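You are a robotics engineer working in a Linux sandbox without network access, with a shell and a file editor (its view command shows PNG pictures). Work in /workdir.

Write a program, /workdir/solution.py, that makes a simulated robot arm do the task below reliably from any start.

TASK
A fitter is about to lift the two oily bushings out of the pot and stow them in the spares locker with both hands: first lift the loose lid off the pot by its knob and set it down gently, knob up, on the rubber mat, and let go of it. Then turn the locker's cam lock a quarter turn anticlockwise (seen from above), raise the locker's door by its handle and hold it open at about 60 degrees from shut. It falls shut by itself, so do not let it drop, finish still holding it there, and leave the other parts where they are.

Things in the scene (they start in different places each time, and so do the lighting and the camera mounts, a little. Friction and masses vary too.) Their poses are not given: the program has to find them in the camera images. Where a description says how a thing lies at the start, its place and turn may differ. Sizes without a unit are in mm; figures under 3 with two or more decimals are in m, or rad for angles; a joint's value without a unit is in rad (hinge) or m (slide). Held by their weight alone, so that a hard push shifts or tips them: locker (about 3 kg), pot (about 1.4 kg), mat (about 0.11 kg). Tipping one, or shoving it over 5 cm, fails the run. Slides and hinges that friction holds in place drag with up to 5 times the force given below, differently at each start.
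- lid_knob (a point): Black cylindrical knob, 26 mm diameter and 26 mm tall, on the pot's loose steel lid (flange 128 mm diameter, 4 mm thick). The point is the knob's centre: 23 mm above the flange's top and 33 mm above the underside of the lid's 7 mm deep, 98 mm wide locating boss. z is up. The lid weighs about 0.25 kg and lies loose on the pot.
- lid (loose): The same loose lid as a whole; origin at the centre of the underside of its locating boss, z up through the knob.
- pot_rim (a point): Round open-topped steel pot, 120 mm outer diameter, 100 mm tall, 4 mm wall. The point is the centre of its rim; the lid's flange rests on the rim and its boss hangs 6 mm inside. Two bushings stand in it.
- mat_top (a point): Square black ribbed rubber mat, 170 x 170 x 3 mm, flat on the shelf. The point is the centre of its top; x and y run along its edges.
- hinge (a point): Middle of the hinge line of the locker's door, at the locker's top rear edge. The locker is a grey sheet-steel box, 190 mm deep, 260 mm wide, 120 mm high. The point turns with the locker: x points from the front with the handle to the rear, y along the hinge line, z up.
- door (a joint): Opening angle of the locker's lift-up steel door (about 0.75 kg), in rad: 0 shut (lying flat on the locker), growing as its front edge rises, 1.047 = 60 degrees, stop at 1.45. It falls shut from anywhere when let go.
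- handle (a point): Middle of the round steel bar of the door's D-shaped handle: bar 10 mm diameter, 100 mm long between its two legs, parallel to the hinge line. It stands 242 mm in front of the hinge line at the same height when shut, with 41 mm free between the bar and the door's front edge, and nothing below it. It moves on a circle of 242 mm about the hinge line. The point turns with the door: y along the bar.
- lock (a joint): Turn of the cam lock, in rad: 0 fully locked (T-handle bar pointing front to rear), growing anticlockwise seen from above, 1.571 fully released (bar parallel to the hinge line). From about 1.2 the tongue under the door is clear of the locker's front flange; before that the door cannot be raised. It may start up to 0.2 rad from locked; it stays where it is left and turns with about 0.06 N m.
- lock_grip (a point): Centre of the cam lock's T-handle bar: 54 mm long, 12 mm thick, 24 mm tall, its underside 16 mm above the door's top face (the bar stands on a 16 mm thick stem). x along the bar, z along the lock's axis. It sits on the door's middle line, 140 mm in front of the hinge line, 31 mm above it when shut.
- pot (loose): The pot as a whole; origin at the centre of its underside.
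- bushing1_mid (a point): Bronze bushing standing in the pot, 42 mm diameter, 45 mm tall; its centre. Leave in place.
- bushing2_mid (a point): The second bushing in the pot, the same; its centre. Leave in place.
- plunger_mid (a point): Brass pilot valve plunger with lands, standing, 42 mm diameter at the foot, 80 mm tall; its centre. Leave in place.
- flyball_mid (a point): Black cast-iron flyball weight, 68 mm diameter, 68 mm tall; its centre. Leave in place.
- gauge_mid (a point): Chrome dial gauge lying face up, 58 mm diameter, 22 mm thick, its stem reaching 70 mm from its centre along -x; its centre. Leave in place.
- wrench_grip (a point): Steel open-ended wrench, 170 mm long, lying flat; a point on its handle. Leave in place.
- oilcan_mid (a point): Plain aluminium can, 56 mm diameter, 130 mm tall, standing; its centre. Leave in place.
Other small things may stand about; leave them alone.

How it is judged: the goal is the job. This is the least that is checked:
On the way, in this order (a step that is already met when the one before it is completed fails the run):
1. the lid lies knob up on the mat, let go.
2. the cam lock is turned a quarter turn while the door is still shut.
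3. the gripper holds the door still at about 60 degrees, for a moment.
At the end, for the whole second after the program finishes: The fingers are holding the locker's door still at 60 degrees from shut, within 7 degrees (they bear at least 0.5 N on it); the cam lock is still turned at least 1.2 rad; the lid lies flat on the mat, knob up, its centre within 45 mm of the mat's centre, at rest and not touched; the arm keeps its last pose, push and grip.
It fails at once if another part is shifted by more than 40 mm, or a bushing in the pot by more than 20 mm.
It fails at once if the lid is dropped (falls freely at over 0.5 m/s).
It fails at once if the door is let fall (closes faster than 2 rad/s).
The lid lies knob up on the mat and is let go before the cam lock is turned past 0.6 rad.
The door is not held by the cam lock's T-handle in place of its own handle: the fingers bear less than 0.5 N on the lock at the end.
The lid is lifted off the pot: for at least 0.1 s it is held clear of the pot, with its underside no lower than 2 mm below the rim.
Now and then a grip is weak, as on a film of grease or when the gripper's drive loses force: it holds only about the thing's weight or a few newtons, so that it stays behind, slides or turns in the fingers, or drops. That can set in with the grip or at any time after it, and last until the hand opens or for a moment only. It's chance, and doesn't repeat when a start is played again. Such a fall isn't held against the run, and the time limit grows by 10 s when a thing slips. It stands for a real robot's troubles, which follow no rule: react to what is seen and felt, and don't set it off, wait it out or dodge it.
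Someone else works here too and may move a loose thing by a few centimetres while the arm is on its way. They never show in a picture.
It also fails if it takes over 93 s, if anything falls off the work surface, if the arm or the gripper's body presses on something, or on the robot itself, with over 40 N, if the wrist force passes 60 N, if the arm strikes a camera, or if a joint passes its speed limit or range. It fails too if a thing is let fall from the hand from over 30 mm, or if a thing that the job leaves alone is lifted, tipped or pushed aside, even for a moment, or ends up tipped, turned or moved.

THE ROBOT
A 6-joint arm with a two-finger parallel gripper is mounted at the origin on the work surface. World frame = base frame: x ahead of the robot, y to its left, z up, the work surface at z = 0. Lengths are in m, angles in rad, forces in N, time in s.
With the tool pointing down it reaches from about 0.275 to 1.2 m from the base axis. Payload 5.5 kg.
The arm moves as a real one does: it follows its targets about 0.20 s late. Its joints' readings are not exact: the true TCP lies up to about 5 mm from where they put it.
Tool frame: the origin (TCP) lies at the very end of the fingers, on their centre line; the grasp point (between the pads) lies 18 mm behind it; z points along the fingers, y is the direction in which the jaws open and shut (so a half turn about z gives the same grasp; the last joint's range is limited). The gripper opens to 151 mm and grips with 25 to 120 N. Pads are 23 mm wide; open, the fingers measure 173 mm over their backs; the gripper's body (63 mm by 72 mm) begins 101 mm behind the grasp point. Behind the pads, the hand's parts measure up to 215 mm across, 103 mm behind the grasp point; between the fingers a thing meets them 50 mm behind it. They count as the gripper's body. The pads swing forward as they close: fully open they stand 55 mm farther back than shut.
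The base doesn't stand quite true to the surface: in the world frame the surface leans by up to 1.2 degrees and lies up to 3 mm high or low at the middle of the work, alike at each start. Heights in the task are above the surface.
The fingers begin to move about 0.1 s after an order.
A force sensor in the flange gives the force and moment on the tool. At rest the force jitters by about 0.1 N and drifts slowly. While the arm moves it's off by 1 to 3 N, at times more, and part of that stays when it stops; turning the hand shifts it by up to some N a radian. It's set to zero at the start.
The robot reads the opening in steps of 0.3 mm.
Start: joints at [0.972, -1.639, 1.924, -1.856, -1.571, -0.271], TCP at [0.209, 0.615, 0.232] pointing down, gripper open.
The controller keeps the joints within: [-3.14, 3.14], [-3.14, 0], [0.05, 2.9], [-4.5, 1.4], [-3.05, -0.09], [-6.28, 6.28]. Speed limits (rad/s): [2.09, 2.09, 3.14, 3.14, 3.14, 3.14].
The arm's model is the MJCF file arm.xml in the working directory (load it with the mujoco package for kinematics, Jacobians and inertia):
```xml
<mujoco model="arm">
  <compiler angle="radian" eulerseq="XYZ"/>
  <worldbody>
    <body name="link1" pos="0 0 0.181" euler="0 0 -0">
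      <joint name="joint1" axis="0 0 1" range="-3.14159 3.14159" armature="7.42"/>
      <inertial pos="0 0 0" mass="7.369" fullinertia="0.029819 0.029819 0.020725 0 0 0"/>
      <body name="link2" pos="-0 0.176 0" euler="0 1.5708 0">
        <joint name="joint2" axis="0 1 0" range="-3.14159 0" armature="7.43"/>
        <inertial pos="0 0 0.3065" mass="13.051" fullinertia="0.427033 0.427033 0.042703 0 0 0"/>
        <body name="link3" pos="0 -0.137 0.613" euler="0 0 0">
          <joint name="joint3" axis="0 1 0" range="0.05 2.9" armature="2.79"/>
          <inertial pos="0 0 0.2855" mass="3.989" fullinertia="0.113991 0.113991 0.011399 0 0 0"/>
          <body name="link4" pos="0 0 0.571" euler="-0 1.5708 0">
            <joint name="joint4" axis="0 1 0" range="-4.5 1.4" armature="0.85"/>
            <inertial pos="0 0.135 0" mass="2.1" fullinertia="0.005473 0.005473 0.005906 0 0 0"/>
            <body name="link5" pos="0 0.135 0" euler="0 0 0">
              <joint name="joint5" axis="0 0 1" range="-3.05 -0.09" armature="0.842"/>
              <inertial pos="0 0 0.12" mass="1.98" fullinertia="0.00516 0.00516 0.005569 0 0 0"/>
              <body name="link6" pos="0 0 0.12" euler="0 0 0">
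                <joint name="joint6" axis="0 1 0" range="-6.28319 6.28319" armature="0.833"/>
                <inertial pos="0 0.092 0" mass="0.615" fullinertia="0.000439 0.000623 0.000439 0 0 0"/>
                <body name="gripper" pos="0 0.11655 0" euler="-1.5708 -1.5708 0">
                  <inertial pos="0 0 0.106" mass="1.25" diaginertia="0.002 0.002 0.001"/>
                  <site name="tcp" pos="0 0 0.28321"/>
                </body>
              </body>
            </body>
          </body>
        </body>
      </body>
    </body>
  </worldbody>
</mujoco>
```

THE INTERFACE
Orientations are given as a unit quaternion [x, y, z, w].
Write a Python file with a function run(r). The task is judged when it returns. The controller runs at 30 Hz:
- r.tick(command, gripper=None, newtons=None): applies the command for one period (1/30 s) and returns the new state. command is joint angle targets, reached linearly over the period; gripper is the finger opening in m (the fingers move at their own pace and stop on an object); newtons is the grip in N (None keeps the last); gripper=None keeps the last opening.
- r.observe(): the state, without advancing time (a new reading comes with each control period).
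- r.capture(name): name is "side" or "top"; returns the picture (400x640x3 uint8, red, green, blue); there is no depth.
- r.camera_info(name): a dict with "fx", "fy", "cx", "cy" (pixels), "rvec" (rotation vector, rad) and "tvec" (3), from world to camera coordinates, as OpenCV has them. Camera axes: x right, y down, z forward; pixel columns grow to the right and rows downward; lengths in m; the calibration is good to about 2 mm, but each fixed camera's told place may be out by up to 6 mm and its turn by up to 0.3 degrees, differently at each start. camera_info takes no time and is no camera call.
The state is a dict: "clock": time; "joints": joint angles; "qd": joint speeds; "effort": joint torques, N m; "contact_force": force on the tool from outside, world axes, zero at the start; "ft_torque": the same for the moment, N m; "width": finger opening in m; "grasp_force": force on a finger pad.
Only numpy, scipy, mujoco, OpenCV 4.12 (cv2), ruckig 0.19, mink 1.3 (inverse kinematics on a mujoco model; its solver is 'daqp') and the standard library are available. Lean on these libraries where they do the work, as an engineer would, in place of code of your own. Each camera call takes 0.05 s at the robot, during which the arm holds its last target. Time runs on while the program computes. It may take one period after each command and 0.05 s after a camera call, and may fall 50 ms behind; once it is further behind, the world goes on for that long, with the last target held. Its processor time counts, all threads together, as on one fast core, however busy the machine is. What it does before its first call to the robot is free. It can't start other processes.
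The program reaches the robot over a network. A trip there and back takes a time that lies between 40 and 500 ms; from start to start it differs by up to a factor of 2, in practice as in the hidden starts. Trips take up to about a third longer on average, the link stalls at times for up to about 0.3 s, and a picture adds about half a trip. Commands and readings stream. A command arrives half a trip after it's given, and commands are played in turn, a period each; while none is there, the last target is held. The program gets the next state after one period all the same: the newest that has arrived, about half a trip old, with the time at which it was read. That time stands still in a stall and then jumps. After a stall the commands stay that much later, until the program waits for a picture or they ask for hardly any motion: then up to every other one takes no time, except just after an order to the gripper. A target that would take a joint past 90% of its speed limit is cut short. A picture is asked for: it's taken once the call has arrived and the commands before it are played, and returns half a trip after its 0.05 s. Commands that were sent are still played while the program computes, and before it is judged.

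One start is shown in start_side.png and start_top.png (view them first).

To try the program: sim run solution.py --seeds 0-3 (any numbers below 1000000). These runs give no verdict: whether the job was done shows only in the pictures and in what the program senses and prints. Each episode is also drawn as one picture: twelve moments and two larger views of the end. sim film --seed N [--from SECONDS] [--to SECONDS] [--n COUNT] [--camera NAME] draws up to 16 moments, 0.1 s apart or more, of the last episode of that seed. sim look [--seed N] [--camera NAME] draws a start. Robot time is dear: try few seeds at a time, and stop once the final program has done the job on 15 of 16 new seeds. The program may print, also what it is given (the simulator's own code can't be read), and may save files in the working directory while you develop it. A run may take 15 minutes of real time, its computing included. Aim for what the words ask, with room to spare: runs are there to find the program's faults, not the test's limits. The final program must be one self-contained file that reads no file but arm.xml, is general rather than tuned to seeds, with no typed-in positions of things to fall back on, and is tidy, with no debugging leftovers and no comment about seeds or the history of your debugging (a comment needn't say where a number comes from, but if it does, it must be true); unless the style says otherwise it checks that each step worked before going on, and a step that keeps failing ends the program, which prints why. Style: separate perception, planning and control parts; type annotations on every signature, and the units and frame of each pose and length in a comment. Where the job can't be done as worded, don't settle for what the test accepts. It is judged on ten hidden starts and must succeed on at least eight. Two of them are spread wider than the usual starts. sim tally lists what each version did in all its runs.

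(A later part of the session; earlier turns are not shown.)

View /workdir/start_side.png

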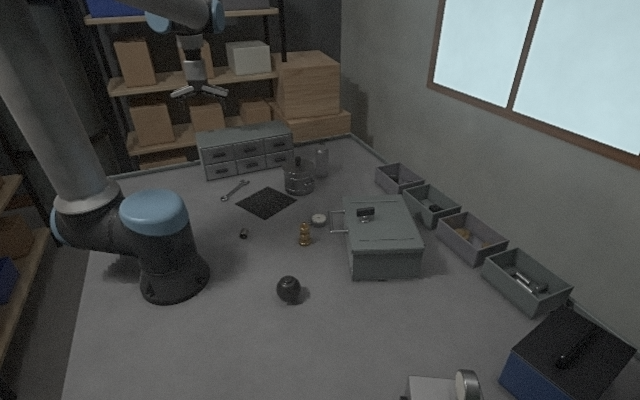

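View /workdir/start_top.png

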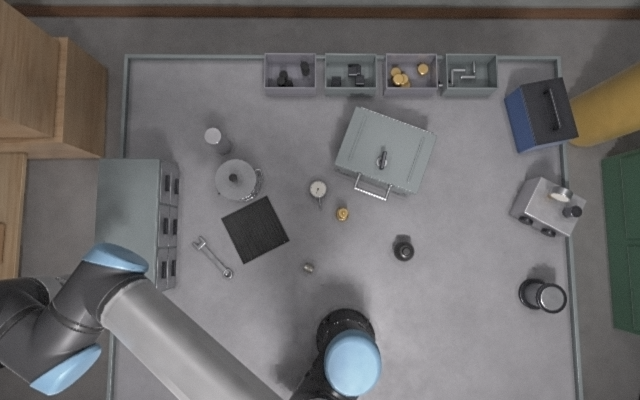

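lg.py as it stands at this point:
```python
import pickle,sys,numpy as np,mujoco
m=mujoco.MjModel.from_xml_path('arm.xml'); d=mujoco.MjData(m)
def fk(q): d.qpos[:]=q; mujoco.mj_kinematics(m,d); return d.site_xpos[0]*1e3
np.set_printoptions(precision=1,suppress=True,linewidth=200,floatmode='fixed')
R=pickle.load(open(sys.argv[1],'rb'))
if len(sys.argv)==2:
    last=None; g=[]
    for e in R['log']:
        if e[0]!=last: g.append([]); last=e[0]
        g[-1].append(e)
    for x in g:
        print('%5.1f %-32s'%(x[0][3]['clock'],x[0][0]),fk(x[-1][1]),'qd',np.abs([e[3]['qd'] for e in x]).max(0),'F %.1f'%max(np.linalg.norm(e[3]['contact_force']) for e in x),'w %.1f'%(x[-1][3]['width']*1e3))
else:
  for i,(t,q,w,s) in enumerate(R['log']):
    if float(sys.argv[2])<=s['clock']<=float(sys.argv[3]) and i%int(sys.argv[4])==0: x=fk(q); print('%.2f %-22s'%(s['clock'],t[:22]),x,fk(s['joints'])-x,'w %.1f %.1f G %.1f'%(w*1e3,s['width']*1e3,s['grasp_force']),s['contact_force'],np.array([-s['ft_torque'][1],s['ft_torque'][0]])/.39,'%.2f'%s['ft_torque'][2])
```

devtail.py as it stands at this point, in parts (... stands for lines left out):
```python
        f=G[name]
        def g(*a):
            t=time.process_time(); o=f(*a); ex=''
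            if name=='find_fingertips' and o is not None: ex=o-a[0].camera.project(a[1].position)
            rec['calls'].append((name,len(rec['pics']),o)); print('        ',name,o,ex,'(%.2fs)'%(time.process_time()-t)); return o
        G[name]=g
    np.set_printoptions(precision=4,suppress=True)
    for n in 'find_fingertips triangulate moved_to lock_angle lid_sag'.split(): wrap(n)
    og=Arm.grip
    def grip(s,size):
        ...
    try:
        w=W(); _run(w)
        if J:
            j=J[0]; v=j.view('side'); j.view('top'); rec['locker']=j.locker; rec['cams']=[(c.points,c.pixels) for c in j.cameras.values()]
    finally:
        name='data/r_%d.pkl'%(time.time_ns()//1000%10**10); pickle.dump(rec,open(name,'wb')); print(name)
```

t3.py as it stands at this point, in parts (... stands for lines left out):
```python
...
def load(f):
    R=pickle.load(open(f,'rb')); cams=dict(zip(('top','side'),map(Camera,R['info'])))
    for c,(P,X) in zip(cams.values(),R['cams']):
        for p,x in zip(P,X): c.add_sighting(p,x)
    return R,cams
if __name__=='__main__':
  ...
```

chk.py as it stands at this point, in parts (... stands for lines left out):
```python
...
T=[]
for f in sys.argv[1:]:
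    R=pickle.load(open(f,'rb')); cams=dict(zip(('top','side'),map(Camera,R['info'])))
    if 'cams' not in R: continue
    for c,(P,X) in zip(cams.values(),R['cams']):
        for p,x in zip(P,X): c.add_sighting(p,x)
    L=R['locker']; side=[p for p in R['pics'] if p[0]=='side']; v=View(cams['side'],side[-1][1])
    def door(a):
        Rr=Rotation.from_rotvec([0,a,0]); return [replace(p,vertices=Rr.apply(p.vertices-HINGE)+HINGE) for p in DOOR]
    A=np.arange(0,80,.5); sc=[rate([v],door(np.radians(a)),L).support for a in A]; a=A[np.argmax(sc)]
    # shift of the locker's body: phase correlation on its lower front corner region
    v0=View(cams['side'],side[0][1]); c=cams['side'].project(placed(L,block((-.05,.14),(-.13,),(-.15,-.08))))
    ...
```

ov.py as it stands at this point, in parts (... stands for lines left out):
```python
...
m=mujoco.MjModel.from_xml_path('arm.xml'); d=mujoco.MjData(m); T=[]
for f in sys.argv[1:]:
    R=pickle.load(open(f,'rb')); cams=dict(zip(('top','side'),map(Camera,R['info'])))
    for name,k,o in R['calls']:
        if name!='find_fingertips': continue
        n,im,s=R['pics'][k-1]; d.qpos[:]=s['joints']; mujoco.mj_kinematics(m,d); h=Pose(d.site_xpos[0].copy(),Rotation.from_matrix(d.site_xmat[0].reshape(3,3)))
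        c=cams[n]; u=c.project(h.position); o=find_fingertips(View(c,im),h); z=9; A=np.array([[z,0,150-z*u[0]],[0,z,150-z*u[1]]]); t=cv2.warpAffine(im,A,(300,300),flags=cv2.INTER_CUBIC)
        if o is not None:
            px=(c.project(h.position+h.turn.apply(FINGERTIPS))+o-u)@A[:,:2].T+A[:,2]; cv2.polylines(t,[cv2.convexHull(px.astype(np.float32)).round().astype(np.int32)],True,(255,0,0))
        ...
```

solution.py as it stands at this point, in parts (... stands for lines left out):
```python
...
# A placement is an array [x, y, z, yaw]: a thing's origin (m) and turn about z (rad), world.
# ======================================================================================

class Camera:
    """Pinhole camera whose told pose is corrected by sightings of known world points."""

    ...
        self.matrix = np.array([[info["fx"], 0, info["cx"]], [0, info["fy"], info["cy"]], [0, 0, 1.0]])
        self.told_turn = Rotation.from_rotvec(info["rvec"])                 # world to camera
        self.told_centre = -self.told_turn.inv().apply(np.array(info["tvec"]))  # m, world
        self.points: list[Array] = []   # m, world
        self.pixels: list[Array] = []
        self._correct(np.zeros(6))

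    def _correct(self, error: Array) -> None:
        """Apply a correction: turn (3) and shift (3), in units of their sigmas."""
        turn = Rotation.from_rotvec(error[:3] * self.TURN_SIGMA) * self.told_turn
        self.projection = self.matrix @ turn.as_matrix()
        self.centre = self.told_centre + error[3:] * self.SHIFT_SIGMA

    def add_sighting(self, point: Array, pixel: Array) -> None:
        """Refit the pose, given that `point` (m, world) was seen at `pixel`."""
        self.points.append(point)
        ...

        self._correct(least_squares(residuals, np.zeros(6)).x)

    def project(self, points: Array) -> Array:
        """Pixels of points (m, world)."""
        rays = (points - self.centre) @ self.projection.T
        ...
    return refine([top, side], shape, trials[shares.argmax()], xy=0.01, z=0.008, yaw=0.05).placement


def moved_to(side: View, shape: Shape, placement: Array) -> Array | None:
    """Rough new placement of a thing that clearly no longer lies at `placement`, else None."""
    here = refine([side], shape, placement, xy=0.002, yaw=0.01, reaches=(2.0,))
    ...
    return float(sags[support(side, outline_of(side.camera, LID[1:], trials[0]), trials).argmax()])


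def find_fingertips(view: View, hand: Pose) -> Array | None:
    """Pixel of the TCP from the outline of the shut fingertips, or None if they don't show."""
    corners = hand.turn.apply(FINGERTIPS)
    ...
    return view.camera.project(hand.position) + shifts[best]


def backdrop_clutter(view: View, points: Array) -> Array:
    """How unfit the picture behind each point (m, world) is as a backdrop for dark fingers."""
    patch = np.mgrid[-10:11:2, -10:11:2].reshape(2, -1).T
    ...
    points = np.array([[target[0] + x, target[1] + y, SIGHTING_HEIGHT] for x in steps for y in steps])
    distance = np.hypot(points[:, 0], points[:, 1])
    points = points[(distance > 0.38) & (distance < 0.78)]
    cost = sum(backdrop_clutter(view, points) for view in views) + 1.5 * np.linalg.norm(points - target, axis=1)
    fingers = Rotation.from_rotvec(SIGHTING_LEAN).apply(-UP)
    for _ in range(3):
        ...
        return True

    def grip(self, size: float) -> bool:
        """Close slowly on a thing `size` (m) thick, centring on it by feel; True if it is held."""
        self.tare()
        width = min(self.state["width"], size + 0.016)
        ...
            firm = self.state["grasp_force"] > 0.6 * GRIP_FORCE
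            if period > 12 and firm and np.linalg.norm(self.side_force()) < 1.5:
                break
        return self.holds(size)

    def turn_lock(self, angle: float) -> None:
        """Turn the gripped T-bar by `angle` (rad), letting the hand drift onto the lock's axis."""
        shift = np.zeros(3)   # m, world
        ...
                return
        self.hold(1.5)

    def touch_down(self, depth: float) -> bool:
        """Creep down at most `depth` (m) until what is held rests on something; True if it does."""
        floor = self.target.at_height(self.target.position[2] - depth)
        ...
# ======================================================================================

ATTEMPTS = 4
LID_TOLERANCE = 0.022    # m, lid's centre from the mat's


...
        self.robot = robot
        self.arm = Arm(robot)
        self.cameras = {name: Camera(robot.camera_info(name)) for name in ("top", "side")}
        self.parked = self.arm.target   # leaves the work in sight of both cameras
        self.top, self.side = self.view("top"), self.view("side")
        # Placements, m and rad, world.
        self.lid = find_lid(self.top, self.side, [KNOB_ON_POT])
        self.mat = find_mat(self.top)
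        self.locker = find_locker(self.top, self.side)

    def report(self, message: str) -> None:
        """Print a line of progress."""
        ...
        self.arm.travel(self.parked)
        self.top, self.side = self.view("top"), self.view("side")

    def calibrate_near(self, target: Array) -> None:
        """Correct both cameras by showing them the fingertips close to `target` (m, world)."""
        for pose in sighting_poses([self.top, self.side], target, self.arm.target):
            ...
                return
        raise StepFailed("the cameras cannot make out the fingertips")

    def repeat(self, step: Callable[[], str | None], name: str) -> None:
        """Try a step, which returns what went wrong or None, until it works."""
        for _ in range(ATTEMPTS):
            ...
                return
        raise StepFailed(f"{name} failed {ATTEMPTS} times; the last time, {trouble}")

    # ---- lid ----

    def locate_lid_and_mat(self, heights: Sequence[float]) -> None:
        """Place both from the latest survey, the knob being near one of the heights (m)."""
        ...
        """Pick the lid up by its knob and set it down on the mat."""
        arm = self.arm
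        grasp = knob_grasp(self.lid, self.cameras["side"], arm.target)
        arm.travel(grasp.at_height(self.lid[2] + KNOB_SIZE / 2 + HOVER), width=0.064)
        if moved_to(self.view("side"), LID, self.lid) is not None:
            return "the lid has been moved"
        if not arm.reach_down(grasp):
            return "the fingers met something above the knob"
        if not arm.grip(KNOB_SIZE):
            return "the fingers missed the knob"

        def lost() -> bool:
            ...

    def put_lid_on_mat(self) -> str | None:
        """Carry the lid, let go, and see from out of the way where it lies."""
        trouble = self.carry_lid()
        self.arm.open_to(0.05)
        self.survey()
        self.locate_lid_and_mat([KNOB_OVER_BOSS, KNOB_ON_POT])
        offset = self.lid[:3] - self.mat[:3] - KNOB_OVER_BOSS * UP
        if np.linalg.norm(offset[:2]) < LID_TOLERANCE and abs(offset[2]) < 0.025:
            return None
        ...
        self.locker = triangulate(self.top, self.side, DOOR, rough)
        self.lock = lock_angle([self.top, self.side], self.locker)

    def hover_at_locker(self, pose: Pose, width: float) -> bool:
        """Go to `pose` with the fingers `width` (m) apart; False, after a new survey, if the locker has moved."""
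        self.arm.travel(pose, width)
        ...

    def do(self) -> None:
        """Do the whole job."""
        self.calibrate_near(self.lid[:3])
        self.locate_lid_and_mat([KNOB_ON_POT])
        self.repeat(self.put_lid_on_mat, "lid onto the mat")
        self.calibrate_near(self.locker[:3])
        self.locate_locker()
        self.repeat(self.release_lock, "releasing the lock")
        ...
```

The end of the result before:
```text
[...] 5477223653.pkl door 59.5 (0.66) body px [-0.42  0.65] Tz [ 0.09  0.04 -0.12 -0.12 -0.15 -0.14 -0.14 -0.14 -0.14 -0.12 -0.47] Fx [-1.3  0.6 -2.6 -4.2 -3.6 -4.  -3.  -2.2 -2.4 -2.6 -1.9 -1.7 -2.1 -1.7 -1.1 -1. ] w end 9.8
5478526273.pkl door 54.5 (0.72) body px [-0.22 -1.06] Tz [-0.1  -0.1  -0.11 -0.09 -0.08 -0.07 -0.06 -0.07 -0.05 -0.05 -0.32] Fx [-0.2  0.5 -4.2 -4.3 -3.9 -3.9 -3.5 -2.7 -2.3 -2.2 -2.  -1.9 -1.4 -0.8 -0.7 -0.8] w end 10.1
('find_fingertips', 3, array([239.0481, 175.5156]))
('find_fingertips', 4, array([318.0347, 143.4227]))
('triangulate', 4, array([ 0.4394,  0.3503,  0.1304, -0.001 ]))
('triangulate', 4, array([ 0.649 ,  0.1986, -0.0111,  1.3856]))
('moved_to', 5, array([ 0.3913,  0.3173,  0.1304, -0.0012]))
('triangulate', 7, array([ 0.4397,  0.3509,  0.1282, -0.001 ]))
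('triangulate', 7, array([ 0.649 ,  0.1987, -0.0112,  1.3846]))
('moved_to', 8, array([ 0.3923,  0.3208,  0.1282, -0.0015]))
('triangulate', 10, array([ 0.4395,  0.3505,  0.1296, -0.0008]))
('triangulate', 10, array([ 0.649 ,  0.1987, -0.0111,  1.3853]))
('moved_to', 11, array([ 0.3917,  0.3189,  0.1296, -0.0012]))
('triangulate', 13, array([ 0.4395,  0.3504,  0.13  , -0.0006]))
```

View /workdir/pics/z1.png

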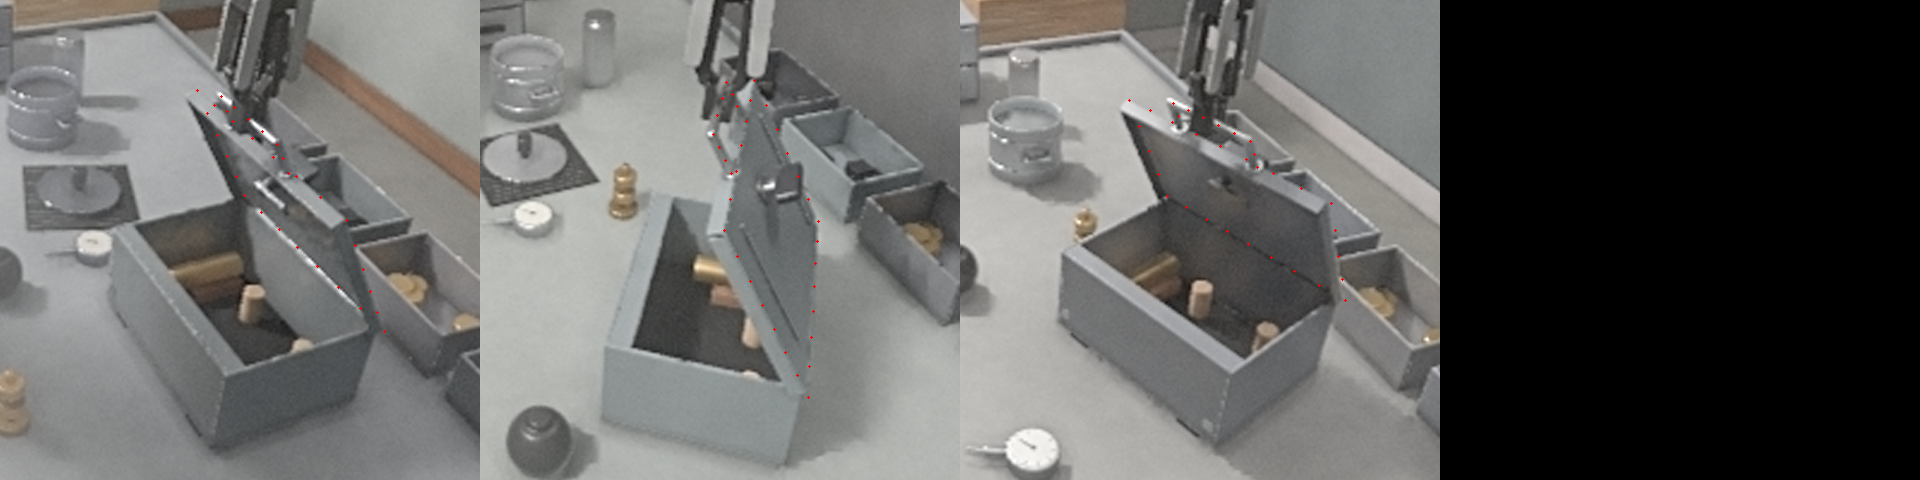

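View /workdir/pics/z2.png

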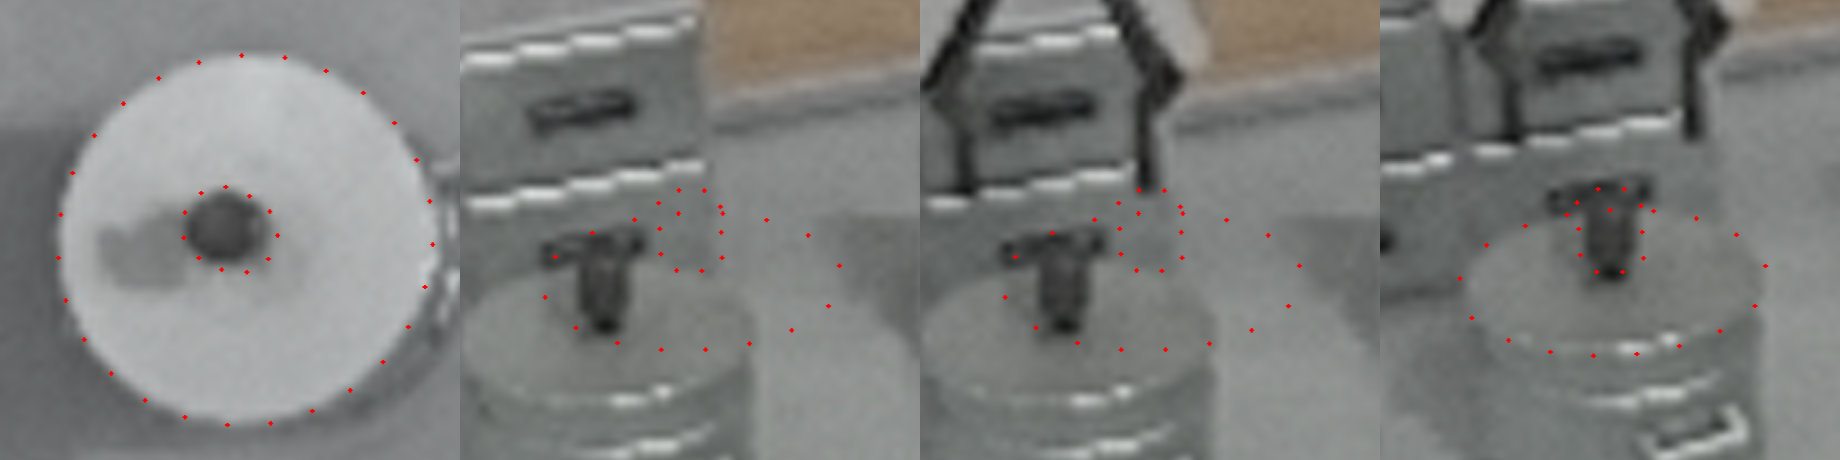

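```bash
cd /workdir; python ov.py data/r_* old/r_5*; python - <<'E'
from t3 import *
R,cams=load('data/r_5439865841.pkl')
for n,c,i in zip(cams,cams.values(),R['info']): print(n,c.points,c.pixels,Camera(i).project(c.points[0]))
print([p[2]['clock'] for p in R['pics']][:5])
cv2.imwrite('pics/z2.png',np.vstack([np.hstack([p[1] for p in R['pics'][k:k+2]]) for k in(0,2)])[...,::-1])
E
python lg.py data/r_5439865841.pkl 2.5 5 3
```

View /workdir/pics/z1.png

View /workdir/pics/z2.png

```text
top [array([0.519 , 0.3155, 0.2   ])] [array([239.0481, 175.5156])] [240.5481 175.2656]
side [array([0.519 , 0.3155, 0.2   ])] [array([318.0347, 143.4227])] [311.0347 149.4227]
[0.1667, 0.3667, 3.8083, 4.0167, 7.4917]
2.52 move/travel            [495.5 338.3 202.4] [-66.9  65.8   6.2] w 0.0 0.0 G 0.0 [ 0.9 -3.5  0.7] [ 2.4 -3.2] 0.02
2.61 move/travel            [508.5 325.6 201.1] [-58.2  57.6   5.6] w 0.0 -0.0 G 0.0 [-0.3  1.0 -0.1] [ 2.9 -3.4] 0.01
2.70 move/travel            [516.1 318.2 200.3] [-45.6  45.4   4.6] w 0.0 -0.0 G 0.0 [ 1.2  0.4 -2.6] [ 3.4 -3.6] -0.01
2.70 move/travel            [518.8 315.6 200.0] [-48.2  48.0   4.9] w 0.0 -0.0 G 0.0 [ 1.2  0.4 -2.6] [ 3.4 -3.6] -0.01
2.91 move/travel            [519.0 315.4 200.0] [-15.2  15.5   1.5] w 0.0 -0.0 G 0.0 [ 2.1 -1.7 -1.8] [ 4.4 -3.8] -0.01
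3.02 settle/travel          [519.0 315.4 200.0] [-8.2  8.3  0.7] w 0.0 -0.0 G 0.0 [ 1.1 -1.4 -1.4] [ 3.9 -3.4] 0.02
3.12 settle/travel          [519.0 315.4 200.0] [-4.5  4.5  0.4] w 0.0 -0.0 G 0.0 [ 1.0 -0.8 -0.7] [ 4.0 -3.4] 0.02
3.22 settle/travel          [519.0 315.4 200.0] [-1.9  1.9  0.1] w 0.0 -0.0 G 0.0 [ 0.8 -0.9 -1.0] [ 4.1 -3.4] 0.02
3.32 settle/travel          [519.0 315.4 200.0] [-0.7  0.7  0.0] w 0.0 -0.0 G 0.0 [ 1.1 -0.6 -0.5] [ 4.0 -3.4] 0.00
3.42 settle/travel          [519.0 315.4 200.0] [-0.2  0.2 -0.0] w 0.0 -0.0 G 0.0 [ 1.2 -0.5 -0.7] [ 3.9 -3.3] 0.02
3.52 settle/travel          [519.0 315.4 200.0] [-0.1  0.1 -0.0] w 0.0 -0.0 G 0.0 [ 0.4 -0.5 -0.6] [ 4.0 -3.3] -0.01
4.36 move/travel            [519.0 315.4 200.0] [-0.0  0.0 -0.0] w 64.0 -0.0 G 0.0 [ 0.9 -0.3 -0.4] [ 3.9 -3.3] 0.01
4.47 move/travel            [518.7 315.6 200.0] [ 0.4 -0.2  0.0] w 64.0 -0.0 G 0.0 [ 1.0 -0.5 -0.6] [ 3.9 -3.3] 0.02
4.56 move/travel            [517.3 316.2 199.9] [ 1.8 -0.8  0.1] w 64.0 1.4 G 0.0 [ 0.9 -0.4 -0.3] [ 3.9 -3.3] 0.00
4.67 move/travel            [514.5 317.4 199.7] [ 4.4 -2.0  0.2] w 64.0 18.3 G 0.0 [ 1.0 -0.5 -0.8] [ 4.0 -3.3] 0.00
4.77 move/travel            [510.3 319.3 199.5] [ 8.1 -3.5  0.4] w 64.0 34.4 G 0.0 [ 2.3  0.4 -0.7] [ 4.0 -3.4] -0.01
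4.87 move/travel            [504.8 321.7 199.1] [12.0 -5.3  0.6] w 64.0 50.2 G 0.0 [ 1.7 -0.8 -0.8] [ 4.0 -3.4] -0.02
4.97 move/travel            [498.6 324.4 198.7] [15.6 -6.8  0.8] w 64.0 63.6 G 0.0 [ 1.7 -1.1 -0.1] [ 3.8 -3.4] -0.01
```

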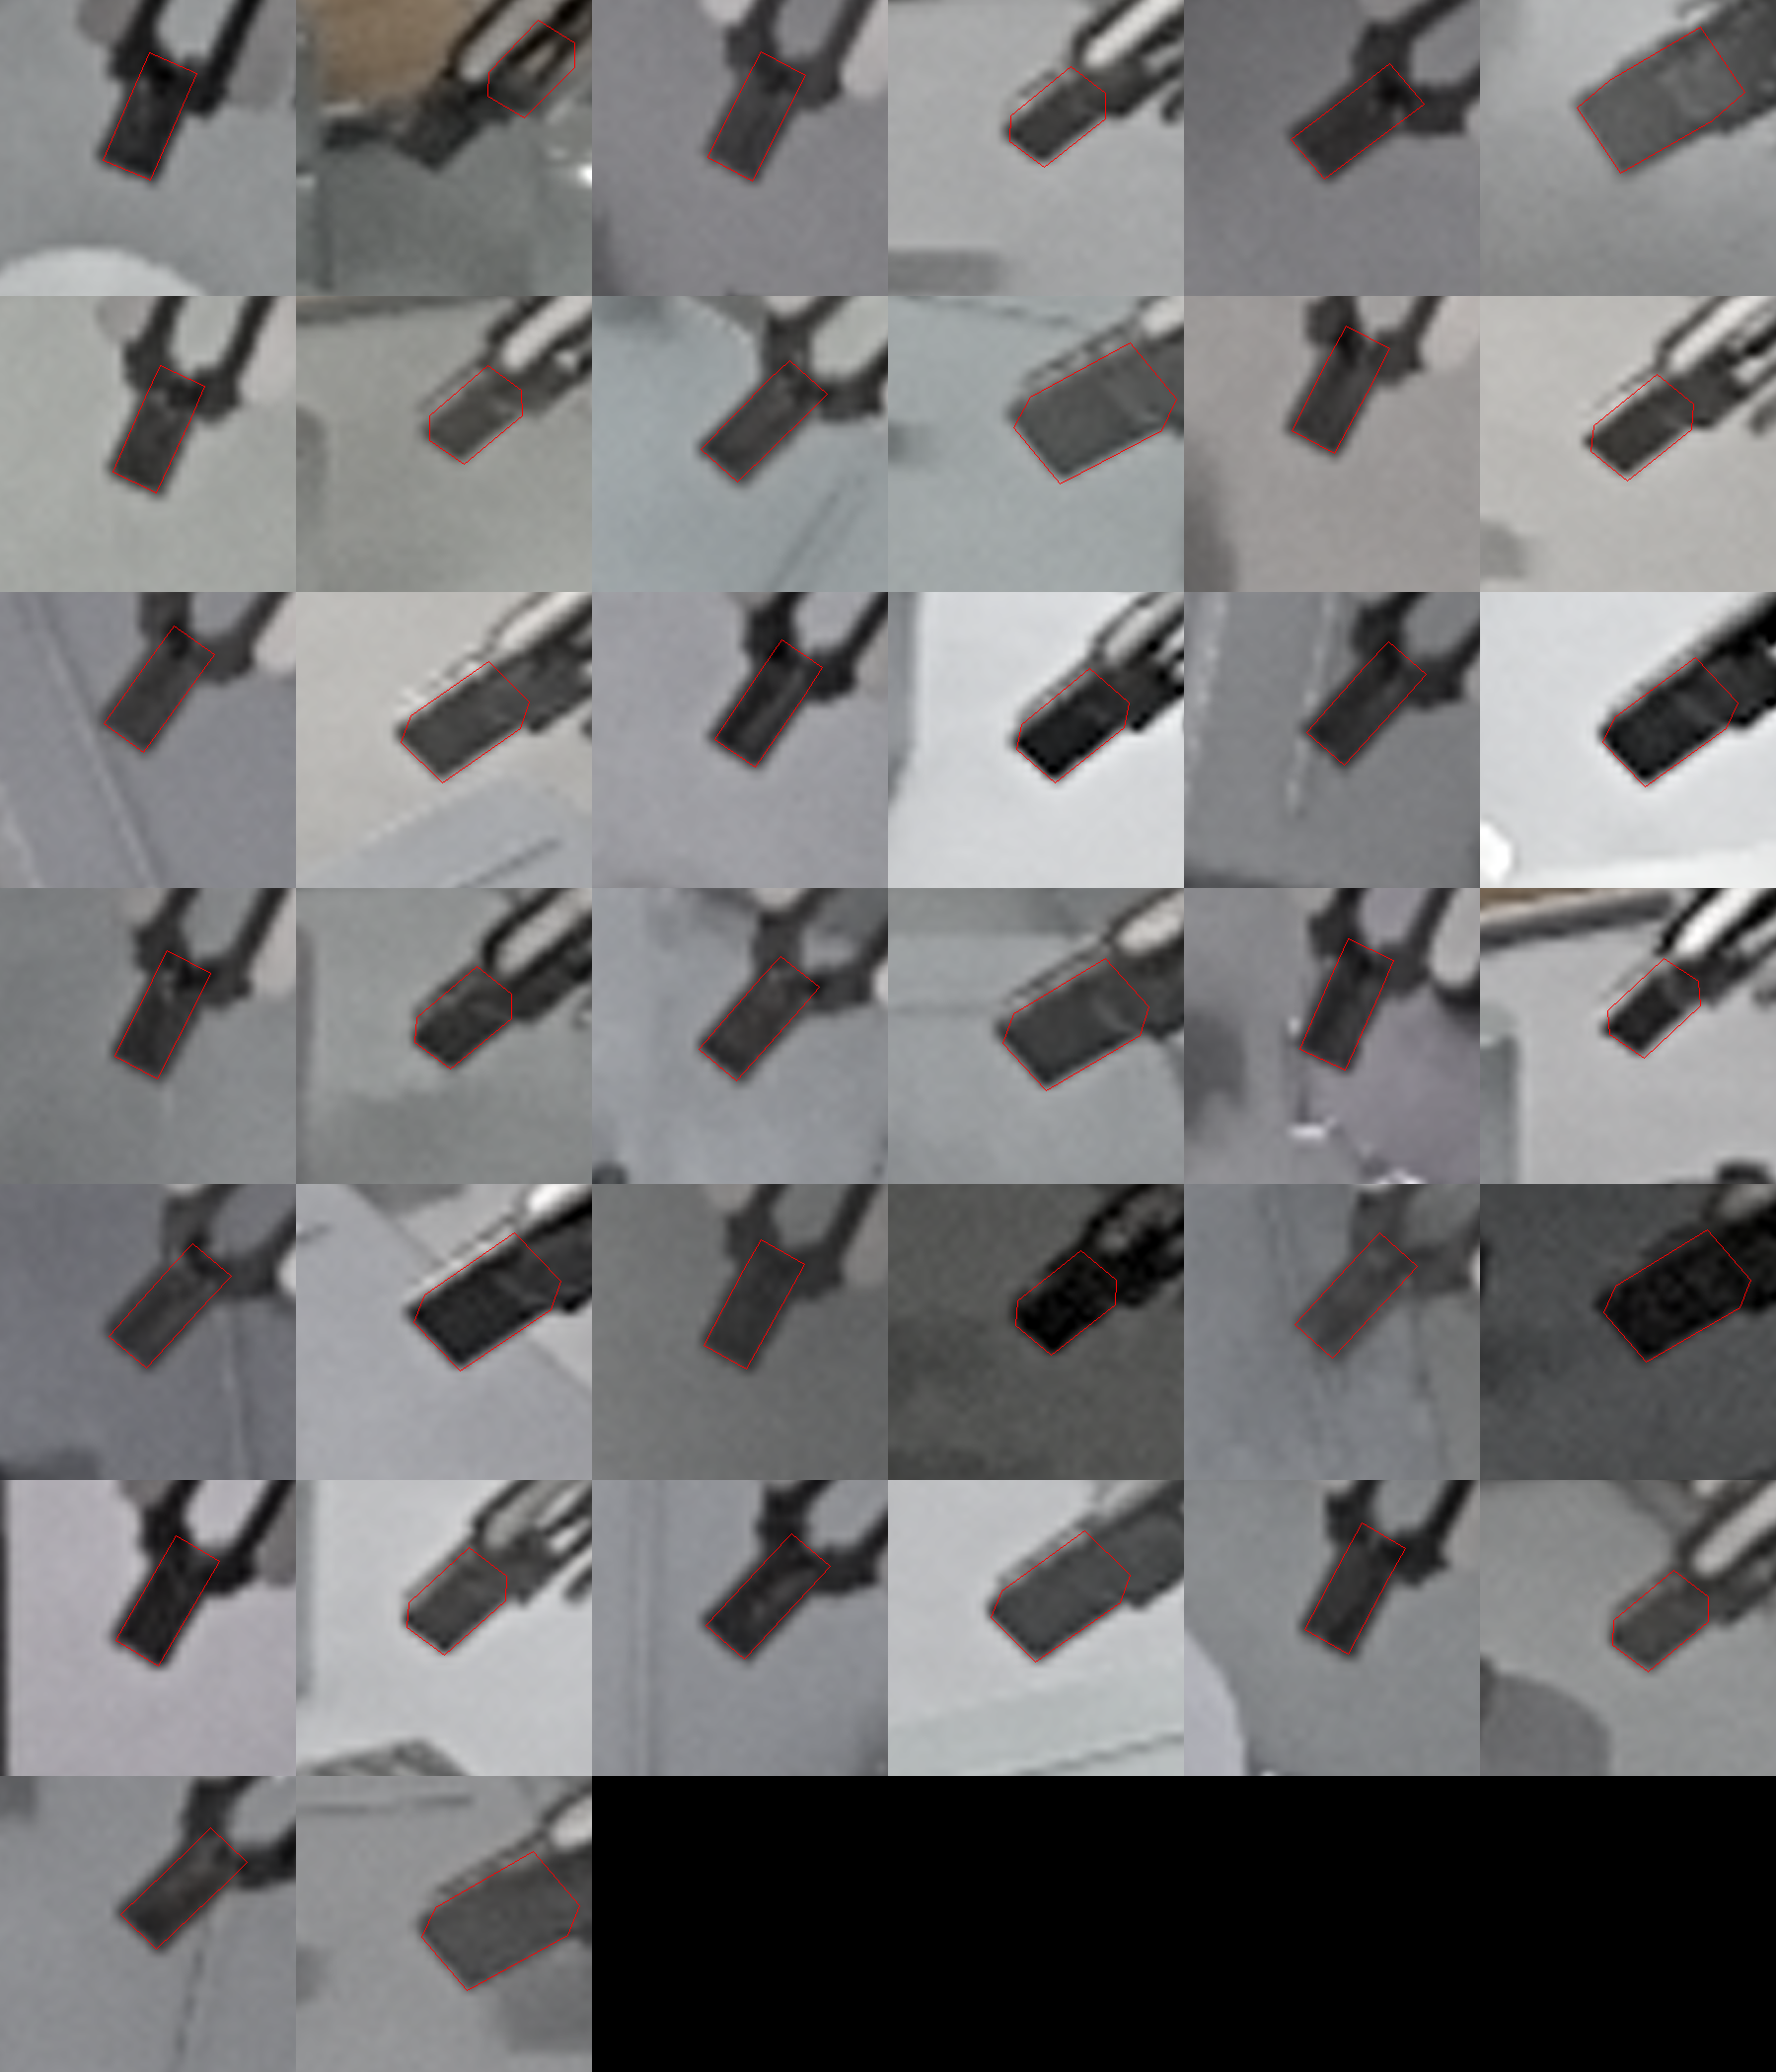

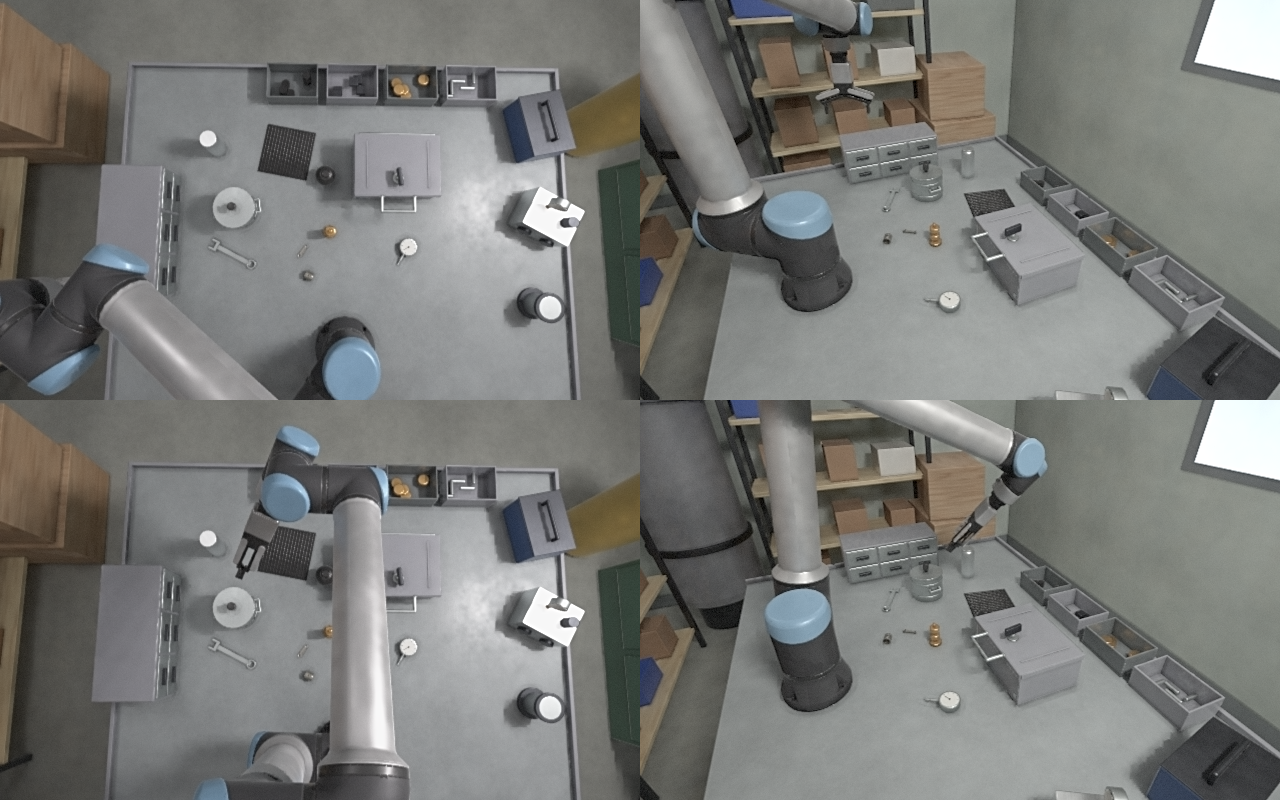

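```bash
cd /workdir; python - <<'E'
s=open('solution.py').read()
def rep(a,b):
    global s
    assert a in s,a
    s=s.replace(a,b)
def sec(a,b,new):
    global s
    i=s.index(a); j=s.index(b,i); s=s[:i]+new+s[j:]
sec("def find_fingertips","def backdrop_clutter",'''def find_fingertips(view: View, backdrop: View, hand: Pose) -> Array | None:
    """Pixel of the TCP, from the shut fingertips in front of a known backdrop; None if they don't show."""
    camera = view.camera
    whole = outline_of(camera, [Part(hand.turn.apply(FINGERTIPS), Edge.DARK, 1.0, 3.0)], np.r_[hand.position, 0])
    free = hand.turn.inv().apply(whole.ends.mean(1))[:, 2] > -0.024   # farther back the linkage joins on
    ends, edges, weights = whole.ends[free], whole.edges[free], whole.weights[free] / whole.weights[free].sum()
    shifts = np.mgrid[-7:7.1:0.25, -7:7.1:0.25].reshape(2, -1).T
    contrast = contrast_across(view, camera.project(hand.position + ends) + shifts[:, None, None], edges, 0.0, 1.0)[0]

    def darkening(points: Array) -> Array:
        """How much darker than the backdrop the points (m, tool frame) are, for each shift."""
        pixels = camera.project(hand.position + hand.turn.apply(points)) + shifts[:, None]
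        return (backdrop.sample(pixels) - view.sample(pixels)).mean((1, 2))

    # The hand ends at the tips: they hide the backdrop, and just ahead of them nothing does.
    ending = darkening(block((0,), (0,), (-0.004, -0.010))) - darkening(block((0,), (0,), (0.014, 0.020, 0.026)))
    merit = np.sqrt(contrast[..., 0]) @ weights - 0.001 * (shifts ** 2).sum(1)
    best = np.where(ending > 0.6 * ending.max(), merit, -np.inf).argmax()
    if ending[best] < 0.08 or clarity(contrast[best, :, 0], edges) @ weights < 0.4:
        return None
    return camera.project(hand.position) + shifts[best]


''')
rep("+ 1.5 * np.linalg.norm(points - target, axis=1)","+ np.linalg.norm(points - target, axis=1)")
sec("        self.points: list[Array]","    def _correct",'''        self._correct(np.zeros(6))

''')
sec("    def add_sighting","    def project",'''    def calibrate(self, sightings: Sequence[Sighting]) -> None:
        """Refit the pose, near the told one, to all the sightings."""
        points = np.array([point for point, _ in sightings])
        pixels = np.array([pixel for _, pixel in sightings])

        def residuals(error: Array) -> Array:
            self._correct(error)
            return np.r_[(self.project(points) - pixels).ravel() / self.PIXEL_SIGMA, error]

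        self._correct(least_squares(residuals, np.zeros(6)).x)

''')
rep("class Camera:","Sighting = tuple[Array, Array]   # a point (m, world) and the pixel it was seen at\n\n\nclass Camera:")
sec("    def calibrate_near","    def repeat",'''    def calibrate_near(self, shape: Shape, placement: Array) -> None:
        """Show the cameras the fingertips near a thing, until both agree on where that thing is."""
        backdrops = {"top": self.top, "side": self.side}
        for pose in sighting_poses([self.top, self.side], placement[:3], self.arm.target):
            self.arm.travel(pose, width=0.0)
            hand = self.arm.pose()
            pixels = {name: find_fingertips(self.view(name), backdrops[name], hand) for name in self.cameras}
            if any(pixel is None for pixel in pixels.values()):
                continue
            sightings = {name: [*self.sightings[name], (hand.position, pixels[name])] for name in self.cameras}
            for name, camera in self.cameras.items():
                camera.calibrate(sightings[name])
            if disagreement(self.top, self.side, shape, placement) < 0.005:
                self.sightings = sightings
                return
        raise StepFailed("the cameras could not be calibrated on the fingertips")

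''')
rep('''def moved_to(''','''def disagreement(top: View, side: View, shape: Shape, rough: Array) -> float:
    """By how much (m) the two cameras' lines of sight to a thing miss each other."""
    from_top = search(top, shape, rough, 0.03, 0.004).placement
    from_side = search(side, shape, from_top, 0.044, 0.004).placement
    across = np.cross(from_top[:3] - top.camera.centre, from_side[:3] - side.camera.centre)
    return float(abs((from_top - from_side)[:3] @ across) / np.linalg.norm(across))


def moved_to(''')
rep('''        self.parked =''','''        self.sightings: dict[str, list[Sighting]] = {name: [] for name in self.cameras}
        self.parked =''')
rep('''        self.locker = find_locker(self.top, self.side)
''','''        self.locker = find_locker(self.top, self.side)
        self.lock = 0.0             # rad
        self.false_alarm = False    # the last thing that seemed to have been moved had not
''')
rep('''        self.calibrate_near(self.lid[:3])''','''        self.calibrate_near(LID, self.lid)''')
rep('''        self.calibrate_near(self.locker[:3])''','''        self.calibrate_near(LOCKER, find_locker(self.top, self.side))''')
rep('''        self.locker = find_locker(self.top, self.side)
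        self.lock''','''        self.locker = np.zeros(4)
        self.lock''') if False else None
rep('''    # ---- lid ----
''','''    def approach(self, hover: Pose, width: float, shape: Shape, placement: Array) -> bool:
        """Go to `hover`, fingers `width` (m) apart; False if the thing no longer seems to be at `placement`."""
        self.arm.travel(hover, width)
        skip, self.false_alarm = self.false_alarm, False
        return skip or moved_to(self.view("side"), shape, placement) is None

    # ---- lid ----
''')
rep('''        arm.travel(grasp.at_height(self.lid[2] + KNOB_SIZE / 2 + HOVER), width=0.064)
        if moved_to(self.view("side"), LID, self.lid) is not None:
            return "the lid has been moved"
''','''        if not self.approach(grasp.at_height(self.lid[2] + KNOB_SIZE / 2 + HOVER), 0.064, LID, self.lid):
            return MOVED
''')
rep("LID_TOLERANCE = 0.022    # m, lid's centre from the mat's",'LID_TOLERANCE = 0.028    # m, lid\'s centre from the mat\'s\nMOVED = "it seems to have been moved"')
rep('''        trouble = self.carry_lid()
        self.arm.open_to(0.05)
        self.survey()
        self.locate_lid_and_mat([KNOB_OVER_BOSS, KNOB_ON_POT])
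''','''        before = self.lid
        trouble = self.carry_lid()
        self.arm.open_to(0.05)
        self.survey()
        self.locate_lid_and_mat([KNOB_OVER_BOSS, KNOB_ON_POT])
        self.false_alarm = trouble == MOVED and np.linalg.norm((self.lid - before)[:2]) < 0.005
''')
sec("    def hover_at_locker","    def do(",'''    def reach_locker(self, grasp: Pose, rise: float, width: float) -> str | None:
        """Come down to `grasp` from `rise` (m) above it, fingers `width` (m) apart; on trouble, look again."""
        before = self.locker
        if not self.approach(grasp.shifted(rise * UP), width, DOOR, self.locker):
            trouble = MOVED
        elif not self.arm.reach_down(grasp):
            trouble = "the fingers met something on the way down"
        else:
            return None
        self.survey()
        self.locate_locker()
        self.false_alarm = trouble == MOVED and np.linalg.norm((self.locker - before)[:2]) < 0.005
        return trouble

    def release_lock(self) -> str | None:
        """Turn the T-bar until it is parallel to the hinge line."""
        arm = self.arm
        rise = TBAR_DEPTH + TBAR_SIZE[2] / 2 + HOVER
        trouble = self.reach_locker(tbar_grasp(self.locker, self.lock, arm.target), rise, 0.044)
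        if trouble:
            return trouble
        followed = arm.grip(TBAR_SIZE[1]) and arm.turn_lock(LOCK_RELEASED + PAD_TWIST - self.lock)
        arm.open_to(max(0.044, arm.state["width"] + 0.02))
        arm.move(arm.target.shifted((rise + 0.015) * UP))
        arm.settle()
        self.lock = lock_angle([self.view("side")], self.locker)
        if followed and abs(self.lock - LOCK_RELEASED) < 0.25:
            return None
        return f"the T-bar stayed behind, at {self.lock:.2f} rad"

    def open_door(self) -> str | None:
        """Raise the door by its handle and hold it there."""
        arm = self.arm
        rise = HANDLE_DEPTH + HANDLE_DIAMETER / 2 + HOVER
        trouble = self.reach_locker(handle_grasp(self.locker, arm.target), rise, 0.036)
        if trouble:
            return trouble
        if not arm.grip(HANDLE_DIAMETER):
            trouble = "the fingers got no firm hold on the handle"
        elif not arm.swing_door(self.locker):
            trouble = "the handle slipped"
        if trouble:
            arm.open_to(0.036)
        return trouble

''')
sec("    def turn_lock","    def touch_down",'''    def turn_lock(self, angle: float) -> bool:
        """Turn the gripped T-bar by `angle` (rad), drifting onto its axis; False if it pries the fingers apart."""
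        shift = np.zeros(3)   # m, world
        for pose in straight_path(self.target, self.target.turned(angle), 0.18, 0.4):
            shift += self.give(1.0)
            self.step(pose.shifted(shift))
            if self.state["width"] > TBAR_SIZE[1] + 0.005:
                break
        self.hold(0.6)
        return self.holds(TBAR_SIZE[1], 0.0015)

    def swing_door(self, locker: Array) -> bool:
        """Lead the gripped handle up its arc, corrected by feel; True if it is held still at the top.

        Otherwise the fingers are empty, or have brought the door back down.
        """
        rear = heading(locker[3])
        shift = np.zeros(3)   # m, world
        way = []
        for door, pose in door_path(self.target, locker):
            give = self.give(0.8)
            # Once the door is on its way, a fore-and-aft force means that the arc is too high or low.
            steep = np.clip((door - 0.15) / 0.2, 0.0, 1.0)
            give -= steep * (give @ rear) * (rear + UP / np.tan(max(door, 0.15)))
            shift = np.clip(shift + give, -0.008, 0.008)
            way.append(pose.shifted(shift))
            self.step(way[-1])
            if self.state["width"] < HANDLE_DIAMETER / 3:
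                return False
        if np.ptp([state["width"] for state in self.hold(1.5)[-15:]]) < 0.001 and self.holds(HANDLE_DIAMETER):
            return True
        for pose in reversed(way):
            if self.state["width"] < HANDLE_DIAMETER / 3 or self.state["grasp_force"] < 0.3:
                break
            self.step(pose)
        self.hold(0.5)
        return False

''')
rep('''        return self.holds(size)
''','''        return firm and self.holds(size)
''')
rep("True if it is held.","True if it is held firmly.")
rep('"the fingers missed the knob"','"the fingers got no firm hold on the knob"')
open('solution.py','w').write(s)
s=open('devtail.py').read()
rep("a[1].position","a[2].position");rep("[(c.points,c.pixels) for c in j.cameras.values()]","[([a for a,b in v],[b for a,b in v]) for v in j.sightings.values()]")
rep("lock_angle lid_sag","lock_angle lid_sag disagreement")
open('devtail.py','w').write(s)
for f in('t3.py','chk.py'):
    s=open(f).read(); rep("for p,x in zip(P,X): c.add_sighting(p,x)","if P: c.calibrate(list(zip(P,X)))")
    if f=='chk.py':
        rep("if 'cams' not in R: continue","if 'cams' not in R or not any('swing' in e[0] for e in R['log']): continue")
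        rep("rate([v],door(np.radians(a)),L)","rate([v],door(np.radians(a))[1:],L)")
    open(f,'w').write(s)
s=open('ov.py').read(); rep("find_fingertips(View(c,im),h)","find_fingertips(View(c,im),View(c,R['pics'][n=='side'][1]),h); print(None if o is None else o-o0,end=' ')"); rep("name,k,o in","name,k,o0 in"); open('ov.py','w').write(s)
E
python ov.py data/r_* old/r_*; echo; python - <<'E'
from t3 import *
import glob
for f in sorted(glob.glob('data/r_*')+glob.glob('old/r_5*')):
    R,cams=load(f); V=[View(cams[n],im) for n,im,_ in R['pics'][:2]]
    print(f,'%.1f %.1f'%(disagreement(*V,LID,find_lid(*V,[.127]))*1e3,disagreement(*V,LOCKER,find_locker(*V))*1e3))
E
python chk.py data/r_* | cut -c1-40
```

```text
[ 0.0263126  -0.00701862] [-9.49260664  6.00760783] [ 0.03330655 -0.01180987] [0.02217927 0.01015646] [0.07837357 0.04632556] [0.02742739 0.02065307] [ 0.01633576 -0.01253512] [0.01832421 0.00042024] [-0.0649349 -0.0931607] [-0.01755914  0.11780479] [0.04085418 0.22917785] [0.03272735 0.01034644] [-0.04381713  0.129391  ] [-0.10631933 -0.0028952 ] [-0.45282793  0.23257845] [ 0.01790108 -0.23091593] [-0.47302323  0.49479946] [ 0.00966873 -0.24217431] [-0.21870756  0.23652479] [-0.22737936  0.00858842] [-0.12360101  0.27444578] [0.09305698 0.0772189 ] [-0.22302323  0.49479946] [ 0.00966873 -0.24217431] [-0.0344887   0.14655551] [0.00472109 0.12178685] [0.0295749  0.48500763] [0.26673288 0.25073023] [-0.14944059  0.04458764] [0.28524752 0.2062852 ] [ 0.02652716 -0.01223681] [ 0.0229344 -0.2452571] [ 0.05819352 -0.02710669] [0.02424814 0.21313038] [ 0.03176639 -0.01451728] [0.02596072 0.00117413] [ 0.12427133 -0.1841182 ] [ 0.00807092 -0.03513453] [ 0.03012238 -0.01753527] [0.02809938 0.00915888] [ 0.08702489 -0.21705565] [-0.15157371  0.06948808] [ 0.01918771 -0.00612344] [-0.23943715  0.01103837] [0.06100002 0.03457624] [ 0.03702161 -0.17456901] [-0.2302994  0.2382089] [0.02053379 0.00316045] [0.08178768 0.00682195] [0.04364662 0.07234225] [ 0.02630798 -0.01254168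] [0.01969856 0.01038933] [ 0.04037883 -0.03822719] [ 0.01864697 -0.09102697] 
data/r_5439865841.pkl 39.0 31.8
data/r_5476246293.pkl 1.3 3.9
data/r_5477223653.pkl 1.9 2.6
data/r_5478526273.pkl 3.8 1.0
old/r_5030230024.pkl 0.9 1.0
old/r_5033664514.pkl 1.2 0.6
old/r_5037444068.pkl 2.4 3.6
old/r_5038757055.pkl 0.9 1.2
old/r_5099636508.pkl 0.5 0.4
old/r_5104014042.pkl 0.4 1.8
5476246293.pkl door 54.5 (0.68) body px 
5477223653.pkl door 57.5 (0.44) body px 
5478526273.pkl door 61.0 (0.68) body px
```

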